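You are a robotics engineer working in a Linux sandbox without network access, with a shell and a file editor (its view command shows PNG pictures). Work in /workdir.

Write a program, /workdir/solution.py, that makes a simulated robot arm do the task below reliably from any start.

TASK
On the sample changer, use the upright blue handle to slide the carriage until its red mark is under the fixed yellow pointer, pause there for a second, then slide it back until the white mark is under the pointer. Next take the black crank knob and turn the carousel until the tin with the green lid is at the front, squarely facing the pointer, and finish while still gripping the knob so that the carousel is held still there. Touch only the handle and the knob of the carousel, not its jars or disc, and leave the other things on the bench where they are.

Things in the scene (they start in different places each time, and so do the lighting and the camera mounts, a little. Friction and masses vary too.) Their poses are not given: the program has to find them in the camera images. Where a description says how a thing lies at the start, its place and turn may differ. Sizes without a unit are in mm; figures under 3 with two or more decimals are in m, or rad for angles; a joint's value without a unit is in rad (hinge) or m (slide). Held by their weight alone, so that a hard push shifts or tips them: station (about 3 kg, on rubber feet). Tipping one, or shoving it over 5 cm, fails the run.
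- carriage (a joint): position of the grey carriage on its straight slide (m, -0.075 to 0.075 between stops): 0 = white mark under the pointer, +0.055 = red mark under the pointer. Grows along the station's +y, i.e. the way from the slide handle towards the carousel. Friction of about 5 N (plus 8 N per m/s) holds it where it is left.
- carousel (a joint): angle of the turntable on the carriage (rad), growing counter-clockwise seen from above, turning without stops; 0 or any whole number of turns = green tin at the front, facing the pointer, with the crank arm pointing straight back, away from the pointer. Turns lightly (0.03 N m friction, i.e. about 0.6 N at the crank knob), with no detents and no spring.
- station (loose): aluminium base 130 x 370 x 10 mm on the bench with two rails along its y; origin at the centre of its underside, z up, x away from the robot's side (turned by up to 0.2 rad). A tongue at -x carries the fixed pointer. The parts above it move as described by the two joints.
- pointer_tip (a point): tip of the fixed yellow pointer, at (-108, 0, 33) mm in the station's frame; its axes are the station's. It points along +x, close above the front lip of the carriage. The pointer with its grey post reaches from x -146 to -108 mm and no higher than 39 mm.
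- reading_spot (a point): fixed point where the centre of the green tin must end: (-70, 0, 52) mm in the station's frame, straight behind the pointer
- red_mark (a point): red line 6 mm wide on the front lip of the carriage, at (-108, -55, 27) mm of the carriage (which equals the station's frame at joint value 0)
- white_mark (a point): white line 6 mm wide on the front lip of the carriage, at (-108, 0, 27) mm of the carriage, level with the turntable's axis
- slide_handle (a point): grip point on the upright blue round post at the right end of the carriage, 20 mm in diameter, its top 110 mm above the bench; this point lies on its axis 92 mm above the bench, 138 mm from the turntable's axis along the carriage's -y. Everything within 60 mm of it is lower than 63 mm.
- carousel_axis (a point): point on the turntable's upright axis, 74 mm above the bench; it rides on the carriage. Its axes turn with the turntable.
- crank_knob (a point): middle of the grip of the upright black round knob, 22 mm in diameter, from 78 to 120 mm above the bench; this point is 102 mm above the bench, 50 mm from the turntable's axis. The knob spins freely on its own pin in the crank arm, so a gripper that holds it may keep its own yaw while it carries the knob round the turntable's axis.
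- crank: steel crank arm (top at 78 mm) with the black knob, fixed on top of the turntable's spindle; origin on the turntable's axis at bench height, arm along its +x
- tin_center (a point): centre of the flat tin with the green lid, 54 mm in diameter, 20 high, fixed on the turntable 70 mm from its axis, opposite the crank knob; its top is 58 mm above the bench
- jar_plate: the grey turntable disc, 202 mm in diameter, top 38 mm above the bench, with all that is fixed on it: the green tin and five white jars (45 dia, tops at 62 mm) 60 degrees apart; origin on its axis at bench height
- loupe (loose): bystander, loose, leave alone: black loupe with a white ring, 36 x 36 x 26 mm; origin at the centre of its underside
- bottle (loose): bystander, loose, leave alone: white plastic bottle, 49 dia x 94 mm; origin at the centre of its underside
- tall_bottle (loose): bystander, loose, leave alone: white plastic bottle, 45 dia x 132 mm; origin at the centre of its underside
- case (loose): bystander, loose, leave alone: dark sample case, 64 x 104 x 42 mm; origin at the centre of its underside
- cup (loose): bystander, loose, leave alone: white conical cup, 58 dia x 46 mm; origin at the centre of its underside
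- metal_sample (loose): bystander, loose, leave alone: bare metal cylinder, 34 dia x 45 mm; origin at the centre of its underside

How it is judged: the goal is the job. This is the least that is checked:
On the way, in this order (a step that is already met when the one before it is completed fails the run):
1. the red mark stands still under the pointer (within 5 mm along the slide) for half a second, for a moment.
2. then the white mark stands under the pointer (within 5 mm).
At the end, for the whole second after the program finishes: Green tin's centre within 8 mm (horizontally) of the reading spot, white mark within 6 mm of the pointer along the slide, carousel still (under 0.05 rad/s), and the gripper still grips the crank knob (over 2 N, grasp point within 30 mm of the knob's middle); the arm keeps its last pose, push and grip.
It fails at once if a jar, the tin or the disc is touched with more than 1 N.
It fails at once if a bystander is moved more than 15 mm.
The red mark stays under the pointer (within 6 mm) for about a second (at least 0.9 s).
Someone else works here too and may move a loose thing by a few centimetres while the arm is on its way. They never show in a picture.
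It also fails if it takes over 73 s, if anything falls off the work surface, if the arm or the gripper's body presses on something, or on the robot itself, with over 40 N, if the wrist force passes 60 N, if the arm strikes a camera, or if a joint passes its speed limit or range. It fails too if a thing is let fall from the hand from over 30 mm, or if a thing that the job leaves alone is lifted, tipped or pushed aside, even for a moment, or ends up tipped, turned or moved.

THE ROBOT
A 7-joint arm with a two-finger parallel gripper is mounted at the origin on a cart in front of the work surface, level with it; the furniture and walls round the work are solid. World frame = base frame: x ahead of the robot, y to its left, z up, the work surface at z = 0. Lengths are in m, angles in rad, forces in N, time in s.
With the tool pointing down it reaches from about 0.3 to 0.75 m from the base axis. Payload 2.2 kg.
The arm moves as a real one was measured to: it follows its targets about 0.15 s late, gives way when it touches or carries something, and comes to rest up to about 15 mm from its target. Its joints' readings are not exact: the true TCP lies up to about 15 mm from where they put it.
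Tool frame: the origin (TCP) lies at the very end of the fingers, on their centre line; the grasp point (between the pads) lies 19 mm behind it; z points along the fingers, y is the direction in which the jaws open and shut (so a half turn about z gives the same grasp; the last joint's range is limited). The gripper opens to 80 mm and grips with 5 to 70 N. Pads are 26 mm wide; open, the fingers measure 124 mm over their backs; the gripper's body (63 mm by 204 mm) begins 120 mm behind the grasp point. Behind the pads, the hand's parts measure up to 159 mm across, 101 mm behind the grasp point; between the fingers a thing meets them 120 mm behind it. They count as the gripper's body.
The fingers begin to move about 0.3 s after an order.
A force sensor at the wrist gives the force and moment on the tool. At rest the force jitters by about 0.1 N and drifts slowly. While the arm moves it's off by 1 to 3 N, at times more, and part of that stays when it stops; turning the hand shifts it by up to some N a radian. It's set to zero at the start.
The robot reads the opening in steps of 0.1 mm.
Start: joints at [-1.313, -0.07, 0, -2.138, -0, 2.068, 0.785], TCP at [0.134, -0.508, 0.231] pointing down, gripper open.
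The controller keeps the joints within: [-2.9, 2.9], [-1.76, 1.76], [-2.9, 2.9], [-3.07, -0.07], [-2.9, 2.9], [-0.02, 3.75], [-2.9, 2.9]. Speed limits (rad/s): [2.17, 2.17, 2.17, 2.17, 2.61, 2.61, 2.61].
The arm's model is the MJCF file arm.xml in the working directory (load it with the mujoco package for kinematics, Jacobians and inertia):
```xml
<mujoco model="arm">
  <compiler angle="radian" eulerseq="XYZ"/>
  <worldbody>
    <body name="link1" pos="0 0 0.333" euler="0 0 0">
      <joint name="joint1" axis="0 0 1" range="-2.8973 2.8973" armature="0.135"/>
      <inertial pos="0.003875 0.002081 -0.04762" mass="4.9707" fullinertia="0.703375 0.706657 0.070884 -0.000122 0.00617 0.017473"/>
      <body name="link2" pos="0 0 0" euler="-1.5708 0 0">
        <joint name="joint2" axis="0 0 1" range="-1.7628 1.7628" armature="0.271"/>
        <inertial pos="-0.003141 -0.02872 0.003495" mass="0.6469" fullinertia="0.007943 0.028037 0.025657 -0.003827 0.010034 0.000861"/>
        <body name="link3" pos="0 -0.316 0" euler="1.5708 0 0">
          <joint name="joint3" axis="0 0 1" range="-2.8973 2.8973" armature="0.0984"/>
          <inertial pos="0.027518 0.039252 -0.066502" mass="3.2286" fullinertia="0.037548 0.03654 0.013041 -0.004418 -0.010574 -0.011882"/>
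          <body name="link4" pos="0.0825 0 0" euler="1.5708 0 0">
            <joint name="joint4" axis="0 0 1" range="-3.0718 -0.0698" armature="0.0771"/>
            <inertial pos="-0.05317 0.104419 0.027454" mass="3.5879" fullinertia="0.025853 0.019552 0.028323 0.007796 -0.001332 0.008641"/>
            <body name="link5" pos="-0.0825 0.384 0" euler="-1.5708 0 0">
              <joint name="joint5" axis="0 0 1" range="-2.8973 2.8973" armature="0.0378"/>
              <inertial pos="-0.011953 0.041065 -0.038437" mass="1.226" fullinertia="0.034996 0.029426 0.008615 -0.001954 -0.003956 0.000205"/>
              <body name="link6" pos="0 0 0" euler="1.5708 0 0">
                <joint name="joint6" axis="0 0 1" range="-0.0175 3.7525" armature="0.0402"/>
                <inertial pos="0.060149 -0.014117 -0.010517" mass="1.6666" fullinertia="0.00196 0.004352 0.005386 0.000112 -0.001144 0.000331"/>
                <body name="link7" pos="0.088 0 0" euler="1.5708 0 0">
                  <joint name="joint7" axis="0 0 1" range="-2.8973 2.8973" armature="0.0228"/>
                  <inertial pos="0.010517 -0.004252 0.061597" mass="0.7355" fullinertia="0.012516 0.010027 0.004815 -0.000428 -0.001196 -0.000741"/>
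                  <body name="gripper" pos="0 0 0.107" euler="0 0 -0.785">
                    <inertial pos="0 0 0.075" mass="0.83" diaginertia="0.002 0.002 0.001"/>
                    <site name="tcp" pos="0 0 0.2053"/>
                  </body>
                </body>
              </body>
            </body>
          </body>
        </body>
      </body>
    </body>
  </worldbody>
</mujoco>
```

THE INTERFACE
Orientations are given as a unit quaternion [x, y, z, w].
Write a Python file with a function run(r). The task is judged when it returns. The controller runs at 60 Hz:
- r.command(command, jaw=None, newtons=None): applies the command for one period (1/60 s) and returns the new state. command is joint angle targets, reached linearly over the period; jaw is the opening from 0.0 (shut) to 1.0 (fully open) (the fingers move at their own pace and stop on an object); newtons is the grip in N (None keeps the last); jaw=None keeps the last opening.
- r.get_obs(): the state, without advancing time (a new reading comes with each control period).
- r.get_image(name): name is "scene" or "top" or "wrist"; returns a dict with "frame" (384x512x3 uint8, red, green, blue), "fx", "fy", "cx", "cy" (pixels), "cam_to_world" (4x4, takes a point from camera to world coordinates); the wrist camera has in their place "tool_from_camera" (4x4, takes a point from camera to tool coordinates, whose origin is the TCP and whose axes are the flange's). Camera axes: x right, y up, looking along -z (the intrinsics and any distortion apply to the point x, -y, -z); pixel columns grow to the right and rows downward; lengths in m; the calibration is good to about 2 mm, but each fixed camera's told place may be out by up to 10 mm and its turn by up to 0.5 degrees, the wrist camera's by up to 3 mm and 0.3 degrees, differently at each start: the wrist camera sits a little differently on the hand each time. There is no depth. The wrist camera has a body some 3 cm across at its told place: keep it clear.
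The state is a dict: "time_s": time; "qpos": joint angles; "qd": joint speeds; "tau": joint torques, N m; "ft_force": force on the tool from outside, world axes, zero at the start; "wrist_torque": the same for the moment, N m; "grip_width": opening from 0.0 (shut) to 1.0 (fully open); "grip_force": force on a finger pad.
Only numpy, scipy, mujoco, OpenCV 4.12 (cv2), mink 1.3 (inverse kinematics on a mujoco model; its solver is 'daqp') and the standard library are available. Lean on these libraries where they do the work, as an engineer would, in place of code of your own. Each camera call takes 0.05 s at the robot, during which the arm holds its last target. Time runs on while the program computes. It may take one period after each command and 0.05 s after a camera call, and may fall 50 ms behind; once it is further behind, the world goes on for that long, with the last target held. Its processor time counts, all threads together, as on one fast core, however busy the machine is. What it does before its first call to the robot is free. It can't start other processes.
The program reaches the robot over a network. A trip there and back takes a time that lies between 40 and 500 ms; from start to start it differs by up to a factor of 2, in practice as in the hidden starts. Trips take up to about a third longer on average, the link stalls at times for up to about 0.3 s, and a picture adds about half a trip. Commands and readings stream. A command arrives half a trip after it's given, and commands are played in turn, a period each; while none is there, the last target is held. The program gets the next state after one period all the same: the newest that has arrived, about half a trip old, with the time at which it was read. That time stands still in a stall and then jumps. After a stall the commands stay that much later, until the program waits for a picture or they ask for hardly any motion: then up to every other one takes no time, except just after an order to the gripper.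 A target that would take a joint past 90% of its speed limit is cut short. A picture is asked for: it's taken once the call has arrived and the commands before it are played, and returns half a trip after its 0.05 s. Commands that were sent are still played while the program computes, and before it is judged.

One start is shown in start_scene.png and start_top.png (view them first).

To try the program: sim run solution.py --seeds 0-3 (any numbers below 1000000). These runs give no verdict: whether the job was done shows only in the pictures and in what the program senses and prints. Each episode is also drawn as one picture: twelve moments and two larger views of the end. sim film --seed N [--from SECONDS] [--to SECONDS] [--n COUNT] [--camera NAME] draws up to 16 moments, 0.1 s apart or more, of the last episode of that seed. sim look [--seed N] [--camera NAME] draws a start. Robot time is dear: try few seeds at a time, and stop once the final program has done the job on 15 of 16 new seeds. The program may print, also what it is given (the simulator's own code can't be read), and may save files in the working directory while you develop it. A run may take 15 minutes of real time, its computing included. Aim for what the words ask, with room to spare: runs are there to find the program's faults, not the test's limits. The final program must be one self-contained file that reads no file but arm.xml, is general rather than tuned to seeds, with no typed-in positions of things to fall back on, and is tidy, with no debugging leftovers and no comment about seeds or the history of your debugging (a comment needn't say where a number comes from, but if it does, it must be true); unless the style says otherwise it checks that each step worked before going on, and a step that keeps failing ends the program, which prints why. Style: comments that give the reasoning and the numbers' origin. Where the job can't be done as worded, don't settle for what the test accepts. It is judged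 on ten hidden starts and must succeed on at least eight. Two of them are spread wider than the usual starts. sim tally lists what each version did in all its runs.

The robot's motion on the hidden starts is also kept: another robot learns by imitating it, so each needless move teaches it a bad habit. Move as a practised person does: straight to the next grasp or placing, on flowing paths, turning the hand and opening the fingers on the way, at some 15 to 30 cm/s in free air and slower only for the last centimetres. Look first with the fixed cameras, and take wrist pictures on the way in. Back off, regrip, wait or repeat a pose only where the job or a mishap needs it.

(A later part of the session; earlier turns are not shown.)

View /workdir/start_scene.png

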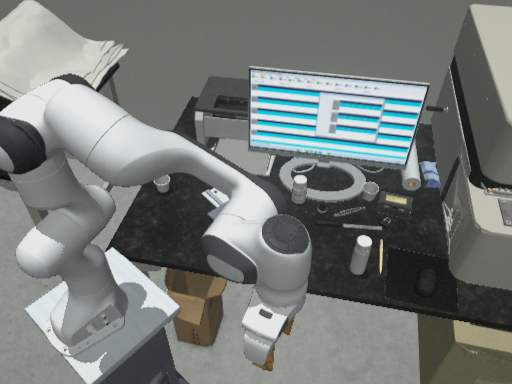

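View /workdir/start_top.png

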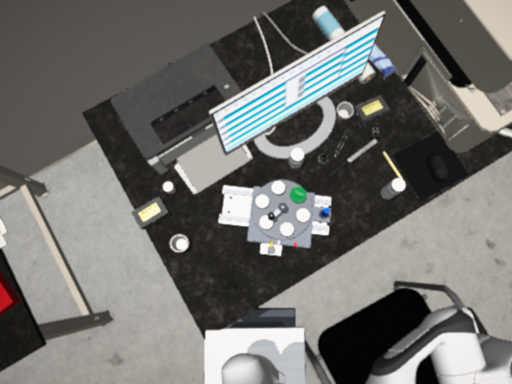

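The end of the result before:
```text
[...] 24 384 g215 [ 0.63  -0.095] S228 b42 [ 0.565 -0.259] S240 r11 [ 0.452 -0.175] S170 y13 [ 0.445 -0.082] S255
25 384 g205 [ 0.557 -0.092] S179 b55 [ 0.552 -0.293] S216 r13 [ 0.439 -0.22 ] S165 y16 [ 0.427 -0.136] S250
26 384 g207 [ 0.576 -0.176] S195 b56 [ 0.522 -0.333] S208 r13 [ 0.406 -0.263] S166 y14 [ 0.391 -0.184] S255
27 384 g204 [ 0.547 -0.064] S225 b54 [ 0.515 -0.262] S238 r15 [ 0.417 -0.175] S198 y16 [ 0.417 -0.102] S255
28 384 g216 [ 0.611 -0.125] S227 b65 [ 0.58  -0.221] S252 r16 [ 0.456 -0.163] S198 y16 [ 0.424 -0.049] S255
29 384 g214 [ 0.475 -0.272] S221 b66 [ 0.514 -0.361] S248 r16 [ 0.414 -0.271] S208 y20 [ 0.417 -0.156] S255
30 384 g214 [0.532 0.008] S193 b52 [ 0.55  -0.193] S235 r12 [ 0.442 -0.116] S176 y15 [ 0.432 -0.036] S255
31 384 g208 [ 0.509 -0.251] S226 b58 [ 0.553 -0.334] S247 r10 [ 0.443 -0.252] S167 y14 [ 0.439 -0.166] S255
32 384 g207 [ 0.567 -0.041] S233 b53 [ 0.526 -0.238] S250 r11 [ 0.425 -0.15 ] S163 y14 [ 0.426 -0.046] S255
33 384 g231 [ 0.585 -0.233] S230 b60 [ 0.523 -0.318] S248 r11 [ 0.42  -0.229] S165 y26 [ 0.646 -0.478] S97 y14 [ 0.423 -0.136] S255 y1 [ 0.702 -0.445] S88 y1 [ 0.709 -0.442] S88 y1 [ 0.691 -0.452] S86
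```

```bash
cd /workdir; cat > dev/explore.py <<'E'
import numpy as np, pickle, time, cv2, mujoco
from scipy.spatial.transform import Rotation as R
m=mujoco.MjModel.from_xml_path('arm.xml');d=mujoco.MjData(m)
def fk(q):
    d.qpos[:]=q;mujoco.mj_kinematics(m,d);mujoco.mj_comPos(m,d);J=np.zeros((6,7));mujoco.mj_jacSite(m,d,J[:3],J[3:],0)
    return d.site_xpos[0].copy(),d.site_xmat[0].reshape(3,3).copy(),J
def ik(q,p,y):
    Rt=np.array([[np.cos(y),np.sin(y),0],[np.sin(y),-np.cos(y),0],[0,0,-1]]);q=q.copy()
    for _ in range(3):
        P,M,J=fk(q);e=np.r_[p-P,R.from_matrix(Rt@M.T).as_rotvec()];i=[0,1,3,4,5,6]
        q[i]+=np.linalg.solve(J[:,i],e)
    return q
def run(r):
    log=[];ims=[]
    def pic(n):
        c=r.get_image(n);ims.append((n,c,r.get_obs(),len(log)));return c
    c=pic('top');pic('wrist')
    h=cv2.cvtColor(c['frame'],cv2.COLOR_RGB2HSV)
    def blobs(lo,hi,z):
        k,l,st,ce=cv2.connectedComponentsWithStats(cv2.inRange(h,lo,hi));T=c['cam_to_world'];o=[]
        for i in 1+np.argsort(-st[1:,4]):
            w=T[:3,:3]@[(ce[i,0]-c['cx'])/c['fx'],-(ce[i,1]-c['cy'])/c['fy'],-1];o.append(T[:3,3]+w*(z-T[2,3])/w[2])
        return o
    g=blobs((55,100,50),(85,255,255),.058)[0]
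    b=[p for p in blobs((102,140,60),(125,255,255),.085) if np.linalg.norm(p-g)<.25][0]
    S=dict(q=np.array([-1.313,-0.07,0,-2.138,0,2.068,0.785]));p,M,_=fk(S['q']);S['p']=p;S['y']=np.arctan2(M[1,0],M[0,0])
    def go(f,T,y=None,jaw=None):
        y0=S['y'];y=y0 if y is None else y;n=int(T*60)
        for i in range(1,n+1):
            s=i/n;s=s**3*(10-15*s+6*s*s);S['p']=f(s);S['y']=y0+(y-y0)*s;S['q']=ik(S['q'],S['p'],S['y'])
            log.append((S['q'],r.command(S['q'],jaw=jaw)))
    def line(p,T,**k):
        a=S['p'].copy();go(lambda s:a+(p-a)*s,T,**k)
    def wait(T,**k): line(S['p'].copy(),T,**k)
    H=np.r_[b[:2],.165]
    line(H,2.6,y=1.2,jaw=.7);wait(.7);pic('wrist');pic('scene');pic('top')
    line(H+[0,0,-.015],.6,jaw=.25);wait(.7);pic('wrist')
    line(H+[0,.09,-.015],1.2);wait(.7);pic('wrist')
    line(H+[0,.035,-.015],1);wait(.7);pic('wrist')
    C=H+[0,.173,-.005]
    line(C+[-.05,0,0],1.2,jaw=.7);wait(.7);pic('wrist')
    go(lambda s:C+.05*np.array([-np.cos(s*np.pi),-np.sin(s*np.pi),0]),2.5,jaw=.27);wait(.7);pic('wrist');pic('scene');pic('top')
    pickle.dump((log,ims),open('dev/ex_%d.pkl'%(time.time()*1000),'wb'))
E
sim run dev/explore.py --seeds 14-15
cat > dev/v.py <<'E'
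import pickle,glob,cv2,numpy as np
rows=[]
for f in sorted(glob.glob('dev/ex_*.pkl')):
    log,ims=pickle.load(open(f,'rb'))
    w=[c['frame'] for n,c,o,k in ims if n=='wrist'][1:]
    rows+=[np.hstack(w[:3]),np.hstack(w[3:])]
cv2.imwrite('dev/a.png',np.vstack(rows)[...,::-1])
E
python dev/v.py; python -c "import matplotlib"
```

View /workdir/dev/a.png

```text
seed 14: ran (16.17 s)
  peaks (forces smoothed over 0.04 s; joint_speed as a share of its limit): {'wrist_N': 1.33, 'joint_speed': 0.49}
seed 15: ran (16.9 s)
  peaks (forces smoothed over 0.04 s; joint_speed as a share of its limit): {'wrist_N': 1.31, 'joint_speed': 0.44}
seed 14 drawn, picture: /workdir/pics/film_4_14.png
seed 15 drawn, picture: /workdir/pics/film_4_15.png
2 run
Traceback (most recent call last):
  File "<string>", line 1, in <module>
    import matplotlib
ModuleNotFoundError: No module named 'matplotlib'
```

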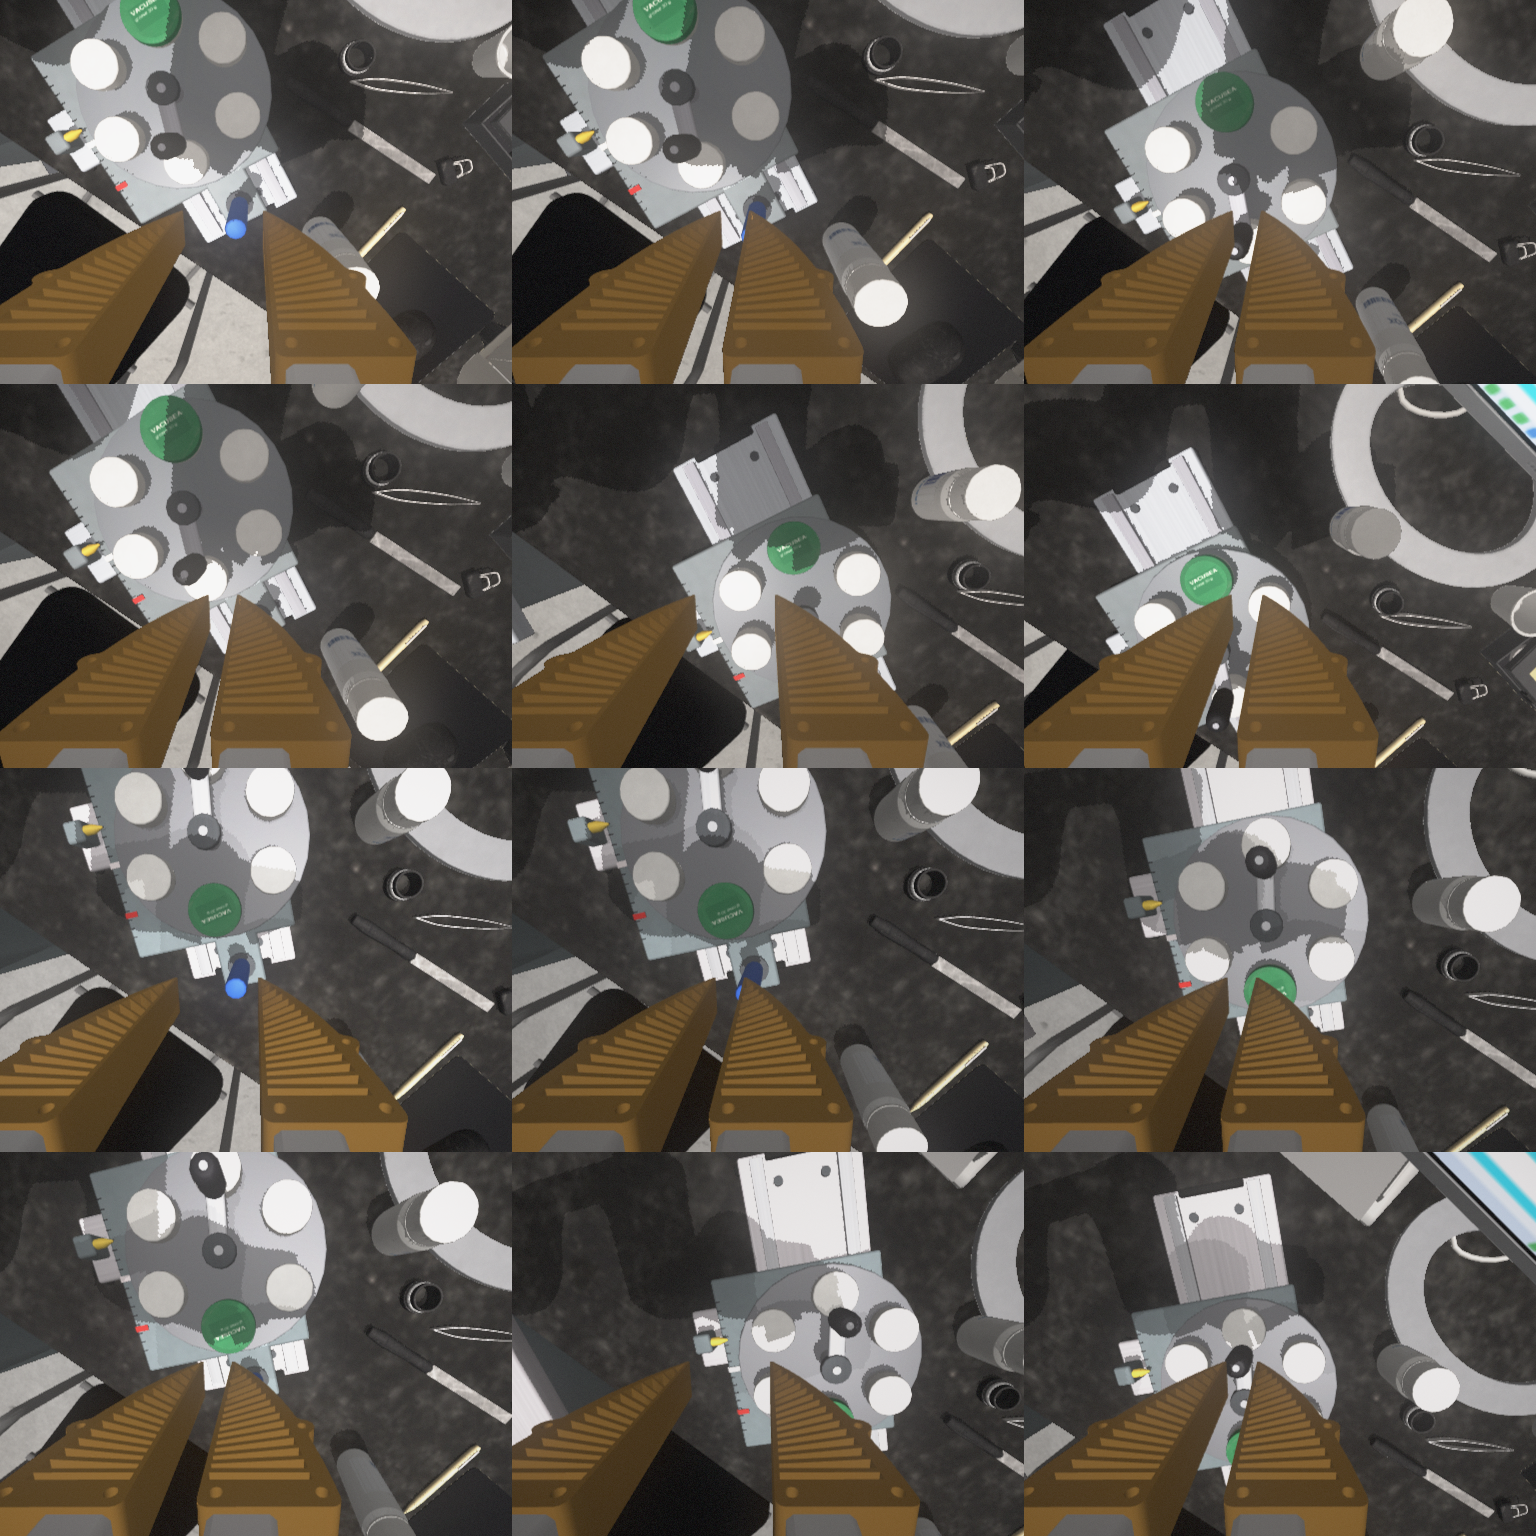

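```bash
cd /workdir; cat > dev/dyn.py <<'E'
import pickle,glob,numpy as np,sys,mujoco
sys.path.insert(0,'dev')
from explore import *
np.set_printoptions(precision=1,suppress=True,linewidth=220)
for fi,f in enumerate(sorted(glob.glob('dev/ex_*.pkl'))):
    log,ims=pickle.load(open(f,'rb'))
    print([(n,k,round(o['time_s'],3),round(log[k-1][1]['time_s'],3)) for n,c,o,k in ims])
    for i,(q,o) in enumerate(log):
        if (i%12==0 and fi==0) or i+1 in [k for *_,k in ims]:
            e=(fk(q)[0]-fk(o['qpos'])[0])*1e3
            d.qvel[:]=0;mujoco.mj_forward(m,d)
            print(i,round(o['time_s'],2),e,(q-o['qpos'])*1e3,np.round(o['qd']*100).astype(int),o['tau']-d.qfrc_bias,o['ft_force'],round(o['grip_width'],2))
E
python dev/dyn.py
cat > dev/v.py <<'E'
import pickle,glob,cv2,numpy as np
rows=[]
for f in sorted(glob.glob('dev/ex_*.pkl')):
    log,ims=pickle.load(open(f,'rb'))
    w=[c['frame'][:260,20:330] for n,c,o,k in ims if n=='wrist'][1:]
    rows+=[np.hstack([w[0],w[3]])]
cv2.imwrite('dev/a.png',cv2.resize(np.vstack(rows)[...,::-1],None,fx=3,fy=3,interpolation=cv2.INTER_CUBIC))
E
python dev/v.py
```

View /workdir/dev/a.png

View /workdir/pics/film_4_15.png

```text
[('top', 0, 0.1, 14.458), ('wrist', 0, 0.233, 14.458), ('wrist', 198, 3.667, 3.533), ('scene', 198, 3.783, 3.533), ('top', 198, 3.917, 3.533), ('wrist', 276, 5.35, 5.217), ('wrist', 390, 7.383, 7.25), ('wrist', 492, 9.225, 9.083), ('wrist', 606, 11.258, 11.125), ('wrist', 798, 14.592, 14.458), ('scene', 798, 14.717, 14.458), ('top', 798, 14.85, 14.458)]
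0 0.25 [ 0.  -0.1  1.5] [-0.  -3.5 -0.  -0.6 -0.  -0.  -0. ] [0 0 0 0 0 0 0] [ 0.  -1.   0.   0.4  0.   0.1 -0.1] [ 0.  -0.1  0. ] 1.0
12 0.44 [2.1 0.7 1.2] [ 4.2 -3.8 -0.  -1.9  0.   0.9 -8.6] [0 0 0 0 0 0 0] [ 0.1 -1.   0.   0.4  0.   0.1 -0.1] [0.1 0.1 0.1] 1.0
24 0.65 [12.7  4.7 -0.6] [ 25.8  -5.4   0.   -8.4  -0.    5.9 -53.5] [ 3  0  0  0  0  0 -2] [ 2.  -0.8  1.8  0.   0.   0.  -0.5] [-0.7 -0.   0.1] 0.96
36 0.85 [26.3 10.4 -3.8] [  54.8   -6.1   -0.8  -18.1    0.    16.3 -124. ] [ 17   0   1  -2   0   0 -26] [ 2.1 -0.5  2.  -0.6  0.1  0.1 -0.5] [-0.9 -0.4  0.3] 0.73
48 1.05 [39.2 13.6 -6.1] [  83.8   -0.    -4.4  -19.1    0.    31.3 -198.5] [ 31   1   2  -4   0   0 -54] [ 1.7 -0.6  1.7 -0.4  0.2  0.6 -0.5] [-0.6 -0.7  0. ] 0.7
60 1.25 [51.2 15.8 -8.6] [ 108.7   17.6   -7.9   -6.7   -0.    43.3 -267.1] [ 42   5   2  -3   0   7 -71] [ 0.2 -0.5  0.4 -0.4  0.2  0.8 -0.3] [-0.2  0.8 -0.6] 0.7
72 1.45 [ 70.3  22.4 -11.5] [ 144.3   49.4   -9.5   24.3   -0.    42.7 -349.4] [ 45   9   1   0   0  11 -97] [ 2.9  0.   2.6 -0.1  0.4  0.8 -0.4] [-0.6 -1.4  1.1] 0.7
84 1.65 [ 74.5  20.3 -10.6] [ 143.5   88.6  -12.8   78.9   -0.    20.9 -391.9] [  59   19    2    7    0   15 -113] [ 0.3 -0.3  0.4  2.   0.3  0.8 -0.4] [ 1.3  0.1 -1.3] 0.7
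96 1.85 [ 71.9  16.9 -10.8] [ 127.1  116.5  -14.7  120.9   -0.     0.4 -396.9] [  52   32    0   28    0    6 -126] [ 0.3  0.   0.1  1.6  0.3  0.8 -0.4] [ 0.  -0.5  0.2] 0.7
108 2.05 [64.1 13.6 -9.8] [ 104.3  121.9  -14.9  138.8   -0.   -14.4 -361.9] [  45   40    0   40    0    0 -123] [ 0.3 -0.5  0.   1.5  0.2  0.8 -0.4] [-0.   1.4  0.6] 0.7
120 2.25 [49.5  8.9 -6.7] [  76.   106.4  -14.9  133.    -0.   -27.2 -295.4] [  34   39    0   42    0    0 -108] [-0.1 -1.  -0.5  1.5  0.1  0.5 -0.4] [-0.3  0.2  0.7] 0.7
132 2.44 [32.5  5.2 -3.1] [  51.7   79.8  -14.9  110.    -0.   -38.1 -213.6] [ 23  32   0  37   0   0 -84] [-0.1 -1.3 -0.8  1.6  0.  -0.1 -0.4] [-0.6  0.7 -0.6] 0.7
144 2.65 [12.9  1.4  0.7] [  28.4   43.1  -14.9   69.9   -0.   -43.3 -115.8] [ 12  20   0  24   0   0 -52] [ 0.  -1.5 -0.9  1.6 -0.1 -0.7 -0.4] [ 0.4  0.6 -0.4] 0.7
156 2.85 [ 0.6 -0.2  3. ] [ 15.6  17.  -14.9  38.8  -0.  -43.5 -48.5] [  3   9   0  11   0  -2 -23] [ 0.4 -1.5 -0.8  1.7 -0.1 -0.9 -0.4] [ 0.5  0.6 -0. ] 0.7
168 3.05 [-1.9  0.   3.1] [ 13.6   9.2 -14.8  27.4  -0.  -38.8 -23. ] [ 0  1  0  2  0 -2 -5] [ 0.9 -1.  -0.4  1.7 -0.2 -0.9 -0.5] [-0.1  0.1 -0.3] 0.7
180 3.25 [-1.9  0.1  2.8] [ 13.7   9.2 -14.6  26.3  -0.  -37.2 -18.6] [ 0  0  0  0  0  0 -1] [ 0.9 -0.9 -0.4  1.7 -0.2 -0.9 -0.5] [ 0.1  0.3 -0.2] 0.7
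192 3.45 [-1.8  0.1  2.8] [ 13.7   9.2 -14.6  26.3   0.  -37.  -18. ] [0 0 0 0 0 0 0] [ 0.9 -0.9 -0.4  1.7 -0.2 -0.9 -0.5] [ 0.1  0.3 -0.1] 0.7
197 3.53 [-1.8  0.1  2.8] [ 13.7   9.2 -14.6  26.3   0.  -37.  -18. ] [0 0 0 0 0 0 0] [ 0.9 -0.9 -0.4  1.7 -0.2 -0.9 -0.5] [0.2 0.1 0.1] 0.7
204 4.03 [-1.8  0.1  2. ] [ 13.7  10.  -14.6  25.3  -0.  -35.2 -17.9] [0 0 0 0 0 0 0] [ 0.9 -0.9 -0.4  1.7 -0.2 -0.8 -0.5] [ 0.1  0.3 -0. ] 0.7
216 4.23 [-1.7  0.  -5.2] [ 13.7  17.2 -14.6  16.9  -0.  -19.  -18. ] [0 1 0 0 0 0 0] [ 0.9 -0.1 -0.4  1.  -0.2 -0.8 -0.5] [0.1 0.2 0.4] 0.7
228 4.43 [-0.4 -0.9 -5.6] [ 13.7  14.9 -14.6  10.   -0.   -5.3 -17.9] [0 8 0 0 0 0 0] [ 0.9 -0.3 -0.4  0.6 -0.2 -0.2 -0.5] [ 0.4  0.9 -0.2] 0.56
240 4.63 [ 1.6 -2.1  2.4] [ 13.7   2.4 -14.5   9.6  -0.   -4.6 -17.8] [0 3 0 0 0 0 0] [ 0.9 -2.1 -0.4  1.8 -0.2  0.3 -0.5] [-0.1  0.2 -0.4] 0.31
252 4.83 [ 1.7 -2.2  3.1] [ 13.7   1.2 -14.5   9.5   0.   -4.5 -17.8] [0 0 0 0 0 0 0] [ 0.9 -1.7 -0.4  1.6 -0.2  0.3 -0.5] [ 0.2  0.3 -0. ] 0.25
264 5.03 [ 1.7 -2.2  3.1] [ 13.7   1.2 -14.5   9.5  -0.   -4.6 -17.8] [0 0 0 0 0 0 0] [ 0.9 -1.7 -0.4  1.6 -0.2  0.3 -0.5] [0.3 0.2 0. ] 0.25
275 5.22 [ 1.7 -2.2  3.1] [ 13.7   1.2 -14.5   9.5   0.   -4.6 -17.8] [0 0 0 0 0 0 0] [ 0.9 -1.7 -0.4  1.6 -0.2  0.3 -0.5] [0.3 0.1 0.1] 0.25
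276 5.37 [ 1.7 -2.2  3.1] [ 13.7   1.2 -14.5   9.5  -0.   -4.6 -17.8] [0 0 0 0 0 0 0] [ 0.9 -1.7 -0.4  1.6 -0.2  0.3 -0.5] [0.4 0.2 0.1] 0.25
288 5.57 [1.7 1.8 3.1] [ 18.8  -5.2 -14.5  -0.2  -0.   -1.3 -12.7] [0 0 0 0 0 0 0] [ 1.  -1.7 -0.3  1.6 -0.2  0.3 -0.5] [0.3 0.2 0. ] 0.25
300 5.76 [ 0.8 17.2  3.1] [ 38.4 -31.5 -14.5 -39.9  -0.   12.1   9.6] [4 0 0 0 0 0 0] [ 2.2 -2.1  0.7  0.5 -0.   0.1 -0.3] [0.2 0.  0.4] 0.25
312 5.97 [-4.5 31.   4.7] [ 53.7 -68.8 -14.5 -91.9  -0.   31.   45.9] [ 16  -5   0 -11   0   0   0] [ 2.  -4.2  0.8 -0.5  0.3  0.2  0.5] [-0.1 -0.2  0.2] 0.25
324 6.17 [-5.4 29.1  6.4] [  52.3  -78.5  -14.5 -103.4   -0.    46.9   59.8] [ 21 -19   0 -26   0   0  18] [ 0.9 -4.2  0.  -0.1  0.2  0.8  0.5] [ 0.9  0.5 -0.7] 0.25
336 6.37 [-3.4 15.2  4.1] [ 34.9 -56.1 -14.5 -77.    0.   50.3  44.9] [ 16 -19   0 -25   0   6  16] [-0.1 -2.7 -1.  -0.2  0.2  1.   0.5] [-0.4  0.6 -0.1] 0.25
348 6.57 [-1.2  1.9  3.5] [ 17.1 -31.5 -14.5 -42.3  -0.   38.6  26.3] [  5  -8   0 -12   0   5   6] [-0.2 -2.6 -1.2 -0.   0.1  1.   0.5] [0.3 0.6 0.2] 0.25
360 6.77 [ 0.2 -0.1  3.6] [ 14.4 -23.8 -13.7 -30.2   0.   31.9  22.5] [ 0  0 -1 -1  0  1  0] [ 0.7 -3.  -0.5 -0.2  0.1  0.9  0.5] [ 0.1  0.5 -0. ] 0.25
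372 6.97 [0.4 0.7 3.7] [ 14.4 -23.7 -12.5 -29.7  -0.   30.8  22.5] [0 0 0 0 0 0 0] [ 0.9 -3.  -0.3 -0.2  0.2  0.9  0.5] [0.2 0.3 0. ] 0.25
384 7.17 [0.4 0.7 3.7] [ 14.4 -23.7 -12.5 -29.7  -0.   30.7  22.5] [0 0 0 0 0 0 0] [ 0.9 -3.  -0.3 -0.2  0.2  0.9  0.5] [0.2 0.2 0. ] 0.25
389 7.25 [0.4 0.7 3.7] [ 14.4 -23.7 -12.5 -29.7  -0.   30.7  22.5] [0 0 0 0 0 0 0] [ 0.9 -3.  -0.3 -0.2  0.2  0.9  0.5] [ 0.3  0.2 -0. ] 0.25
396 7.5 [ 0.4 -0.1  3.7] [ 13.3 -22.8 -12.5 -28.4  -0.   30.3  21.4] [0 0 0 0 0 0 0] [ 0.9 -3.  -0.3 -0.2  0.2  0.9  0.5] [0.2 0.1 0. ] 0.25
408 7.7 [ 0.4 -9.2  3.7] [ -0.7 -11.  -12.  -11.4  -0.   24.8   7.4] [ 0  0 -1  0  0  1  0] [ 0.1 -2.9 -0.9  0.   0.1  0.9  0.4] [ 0.5  0.4 -0.2] 0.25
420 7.9 [  1.9 -23.4   3.5] [-28.2  13.9  -4.2  24.7  -0.   11.  -20.2] [ 0  0 -6  0  0  2  0] [-1.2 -2.3 -1.   1.  -0.   1.   0.1] [0.2 0.7 0.3] 0.25
432 8.1 [  5.9 -27.8   1.9] [-38.9  38.4   3.7  58.   -0.   -4.3 -44.1] [-14   2  -2   7   0   0  -6] [-1.  -0.3 -0.7  2.  -0.3  0.9 -0.6] [ 0.5  0.9 -0.3] 0.25
444 8.3 [  7.  -14.4  -0.4] [-19.3  34.8   4.7  49.    0.   -9.5 -32.8] [-13  12   0  15   0   0 -11] [ 0.5 -0.   0.5  1.3 -0.2  0.4 -0.5] [ 0.1 -0.4  0.6] 0.25
456 8.5 [ 4.8 -2.8  1.8] [ -4.9  12.9   4.7  23.8  -0.   -9.7 -19. ] [-2  8  0  9  0  0 -3] [ 0.4 -1.4  0.7  1.6 -0.1  0.2 -0.5] [ 0.4 -0.1  0.2] 0.25
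468 8.7 [ 3.  -1.4  2.5] [ -4.3   6.3   4.6  16.3  -0.   -9.7 -17.9] [0 0 0 0 0 0 0] [ 0.2 -1.1  0.5  1.7 -0.1  0.1 -0.5] [0.3 0.6 0.2] 0.25
480 8.9 [ 2.8 -1.2  2.2] [ -4.3   6.4   4.7  15.7  -0.   -9.7 -17.8] [0 0 0 0 0 0 0] [ 0.2 -1.   0.5  1.7 -0.1  0.1 -0.5] [-0.   0.1  0.1] 0.25
491 9.08 [ 2.8 -1.2  2.3] [ -4.3   6.3   4.6  15.7  -0.   -9.7 -17.8] [0 0 0 0 0 0 0] [ 0.1 -1.   0.5  1.7 -0.1  0.1 -0.5] [ 0.   0.3 -0.2] 0.25
492 9.23 [ 2.8 -1.2  2.3] [ -4.3   6.4   4.7  15.7  -0.   -9.6 -17.8] [0 0 0 0 0 0 0] [ 0.1 -1.   0.5  1.6 -0.1  0.1 -0.5] [ 0.1  0.3 -0. ] 0.25
504 9.44 [0.6 4.9 2.7] [  2.3  -8.5   4.7  -5.    0.   -3.8 -11.2] [0 0 0 0 0 0 0] [ 0.3 -1.   0.7  1.6 -0.1  0.1 -0.5] [0.2 0.2 0. ] 0.25
516 9.64 [-9.8 28.7  4.7] [ 30.8 -69.7   2.1 -88.5  -0.   18.8  18.1] [ 3  0  3 -1  0  0  0] [ 2.4 -2.7  2.1 -0.7  0.1 -0.3 -0.2] [ 0.  -0.6  0.2] 0.29
528 9.84 [-22.1  47.9  10.7] [  58.1 -140.7   -2.9 -173.    -0.    46.9   65.9] [ 20 -26   2 -37   0   0  10] [ 2.2 -6.   1.8 -0.2  0.4  0.3  0.6] [ 1.1 -1.2 -0.8] 0.53
540 10.04 [-21.9  43.    9.5] [  60.4 -142.9   -5.8 -174.3   -0.    66.1   77.2] [ 29 -51   1 -59   0   1  28] [ 0.4 -3.8  0.4 -0.3  0.3  1.   0.5] [ 0.  -0.6 -0.9] 0.69
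552 10.24 [-12.1  22.7   5. ] [  37.9  -90.4   -6.5 -111.4    0.    59.7   56.3] [ 24 -43   0 -52   0  10  24] [-0.4 -1.7 -0.4 -0.1  0.2  1.   0.5] [-0.5  1.  -0.2] 0.7
564 10.44 [-1.2  3.2  2.8] [ 11.6 -34.9  -6.6 -43.8   0.   41.4  28.7] [  8 -19   0 -23   0   8   9] [-0.4 -1.4 -0.8  0.2  0.2  1.   0.5] [-0.2  1.1 -0.4] 0.7
576 10.64 [ 2.  -0.   2.3] [  7.7 -18.   -6.3 -22.4  -0.   30.8  23. ] [ 0  0  0 -1  0  3  0] [ 0.2 -2.1 -0.4 -0.2  0.2  0.9  0.5] [0.1 0.2 0.2] 0.7
588 10.84 [1.7 0.1 2.4] [  7.7 -18.   -6.3 -21.6  -0.   28.6  22.7] [0 0 0 0 0 0 0] [ 0.2 -2.1 -0.4 -0.3  0.2  0.9  0.5] [ 0.2  0.3 -0. ] 0.7
600 11.04 [1.6 0.1 2.4] [  7.6 -18.   -6.3 -21.6  -0.   28.5  22.7] [0 0 0 0 0 0 0] [ 0.2 -2.2 -0.4 -0.2  0.2  0.9  0.5] [0.3 0.3 0. ] 0.7
605 11.12 [1.6 0.1 2.4] [  7.7 -18.   -6.3 -21.6  -0.   28.5  22.7] [0 0 0 0 0 0 0] [ 0.2 -2.1 -0.4 -0.3  0.2  0.9  0.5] [0.3 0.2 0. ] 0.7
612 11.38 [ 1.6 -0.   2.4] [  7.4 -17.9  -6.3 -21.4  -0.   28.4  22.4] [0 0 0 0 0 0 0] [ 0.2 -2.1 -0.4 -0.2  0.2  0.9  0.5] [0.4 0.2 0. ] 0.7
624 11.57 [ 1.7 -2.5  2.4] [  3.  -15.3  -6.2 -18.3  -0.   27.7  18. ] [0 0 0 0 0 0 0] [ 0.  -2.1 -0.5 -0.2  0.2  0.9  0.5] [0.4 0.3 0.1] 0.7
636 11.78 [ 2.9 -8.1  2.4] [-9.2 -5.8 -3.2 -6.3 -0.  24.3  5.8] [ 0  0 -3  0  0  1  0] [-0.7 -1.9 -0.7  0.1  0.1  0.9  0.3] [ 0.4  0.1 -0.2] 0.55
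648 11.97 [  7.8 -14.8   2. ] [-23.1  17.5   2.5  23.2  -0.   14.1 -12.7] [-6  0 -1  0  0  3  0] [-1.  -1.1 -0.7  1.2 -0.1  0.9 -0.1] [ 0.4  0.5 -0.3] 0.31
660 12.18 [ 18.2 -18.7   0.4] [-22.7  57.1   3.5  71.9  -0.   -2.8 -29.3] [-10   7   0  12   0   0  -2] [-0.6  0.3 -0.4  2.  -0.2  0.9 -0.5] [-0.3  0.8 -0.1] 0.27
672 12.37 [ 27.2 -15.9  -1.4] [-10.7  87.8   3.6 112.1   0.  -22.9 -23.9] [-7 23  0 29  0  0 -6] [-0.2  0.5  0.   1.6 -0.2  0.5 -0.5] [0.  0.6 0.3] 0.27
684 12.57 [29.  -4.7 -0.5] [  8.2  89.5   3.5 124.4   0.  -46.6  -5.6] [ 0 33  0 40  0  0  0] [ 0.5 -0.3  0.7  1.6 -0.1 -0.2 -0.5] [ 0.5  0.5 -0.1] 0.27
696 12.78 [23.8 10.2  1.1] [ 29.6  70.8   0.7 109.9   0.  -65.5  20.1] [ 7 31  2 39  0 -3  0] [ 2.2 -0.9  2.   1.4  0.1 -1.   0. ] [0.7 0.3 0.5] 0.27
708 12.97 [14.1 15.8  2.4] [ 33.9  41.   -2.   72.6  -0.  -59.3  46.1] [ 15  21   1  29   0 -10   8] [ 1.  -1.3  1.   1.4  0.3 -0.9  0.5] [ 0.   0.5 -0.1] 0.27
720 13.18 [ 5.  14.5  2.8] [ 27.5  16.2  -2.7  37.4   0.  -45.5  46.4] [14  8  0 12  0 -6 13] [ 0.5 -1.2  0.5  1.4  0.2 -0.9  0.5] [0.6 0.8 0.3] 0.27
732 13.38 [-0.  10.1  2.9] [ 18.3   5.1  -2.7  20.8  -0.  -37.5  37.9] [10  0  0  1  0 -1 10] [ 0.4 -1.   0.3  1.6  0.2 -0.9  0.5] [ 0.3  0.6 -0.4] 0.27
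744 13.57 [-2.   5.5  3. ] [ 10.3   2.3  -2.7  16.7  -0.  -34.6  29.5] [ 5  0  0  0  0 -1  5] [ 0.5 -1.2  0.3  1.3  0.2 -0.9  0.5] [ 0.3  0.1 -0.1] 0.27
756 13.78 [-2.7  2.9  3.1] [  6.    1.8  -2.7  16.   -0.  -33.5  24.5] [1 0 0 0 0 0 1] [ 0.8 -1.3  0.4  1.2  0.2 -0.9  0.5] [ 0.2  0.1 -0.1] 0.27
768 13.97 [-2.7  2.7  3.1] [  5.6   1.9  -2.7  16.   -0.  -33.3  23.7] [0 0 0 0 0 0 0] [ 0.9 -1.3  0.5  1.2  0.2 -0.9  0.5] [ 0.2  0.1 -0. ] 0.27
780 14.18 [-2.7  2.7  3.2] [  5.7   1.8  -2.7  16.   -0.  -33.3  23.7] [0 0 0 0 0 0 0] [ 0.9 -1.3  0.5  1.2  0.2 -0.9  0.5] [ 0.3  0.1 -0.1] 0.27
792 14.38 [-2.7  2.7  3.1] [  5.7   1.8  -2.7  16.   -0.  -33.3  23.7] [0 0 0 0 0 0 0] [ 0.9 -1.3  0.5  1.2  0.2 -0.9  0.5] [ 0.3  0.2 -0.1] 0.27
797 14.46 [-2.7  2.7  3.1] [  5.6   1.8  -2.7  16.   -0.  -33.3  23.7] [0 0 0 0 0 0 0] [ 0.9 -1.3  0.5  1.2  0.2 -0.9  0.5] [ 0.2  0.2 -0. ] 0.27
[('top', 0, 0.142, 15.025), ('wrist', 0, 0.325, 15.025), ('wrist', 198, 3.817, 3.625), ('scene', 198, 4.0, 3.625), ('top', 198, 4.183, 3.625), ('wrist', 276, 5.667, 5.483), ('wrist', 390, 7.767, 7.567), ('wrist', 492, 9.733, 9.467), ('wrist', 606, 11.825, 11.633), ('wrist', 798, 15.208, 15.025), ('scene', 798, 15.383, 15.025), ('top', 798, 15.558, 15.025)]
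197 3.62 [ 4.2 -2.1  1.9] [ 15.9   6.2 -15.5  12.2  -0.   -0.  -17.6] [0 0 0 0 0 0 0] [ 1.1 -0.8 -0.4  1.6 -0.2  0.5 -0.5] [-0.9 -0.8 -0. ] 0.7
275 5.48 [ 4.2 -2.2  2.1] [ 15.9  -3.8 -15.5  -3.8  -0.   18.9 -17.5] [0 0 0 0 0 0 0] [ 1.  -1.4 -0.4  0.9 -0.2  0.9 -0.5] [-0.9 -0.9  0.2] 0.25
389 7.57 [0.7 0.6 3.4] [  9.7 -23.1  -8.  -26.2  -0.   29.2  21.5] [0 0 0 0 0 0 0] [ 0.4 -2.7 -0.3 -0.3  0.2  0.9  0.5] [-1.  -1.2  0.2] 0.25
491 9.47 [ 4.9 -2.1  1.7] [ -6.1   5.8   5.9  10.4  -0.    4.4 -18. ] [0 0 0 0 0 0 0] [-0.  -0.8  0.5  1.6 -0.2  0.6 -0.5] [-1.  -0.8  0.3] 0.25
605 11.63 [2.1 0.7 1.9] [  9.2 -16.8  -7.5 -18.9  -0.   27.2  23. ] [0 0 0 0 0 0 0] [ 0.3 -1.8 -0.4 -0.3  0.2  0.9  0.5] [-0.8 -1.1  0.2] 0.7
797 15.03 [-1.9  2.2  2.7] [  5.5   6.3  -2.1  21.6  -0.  -36.9  23.9] [0 0 0 0 0 0 0] [ 0.8 -0.7  0.5  1.5  0.2 -0.9  0.5] [-0.8 -1.1  0.3] 0.27
```

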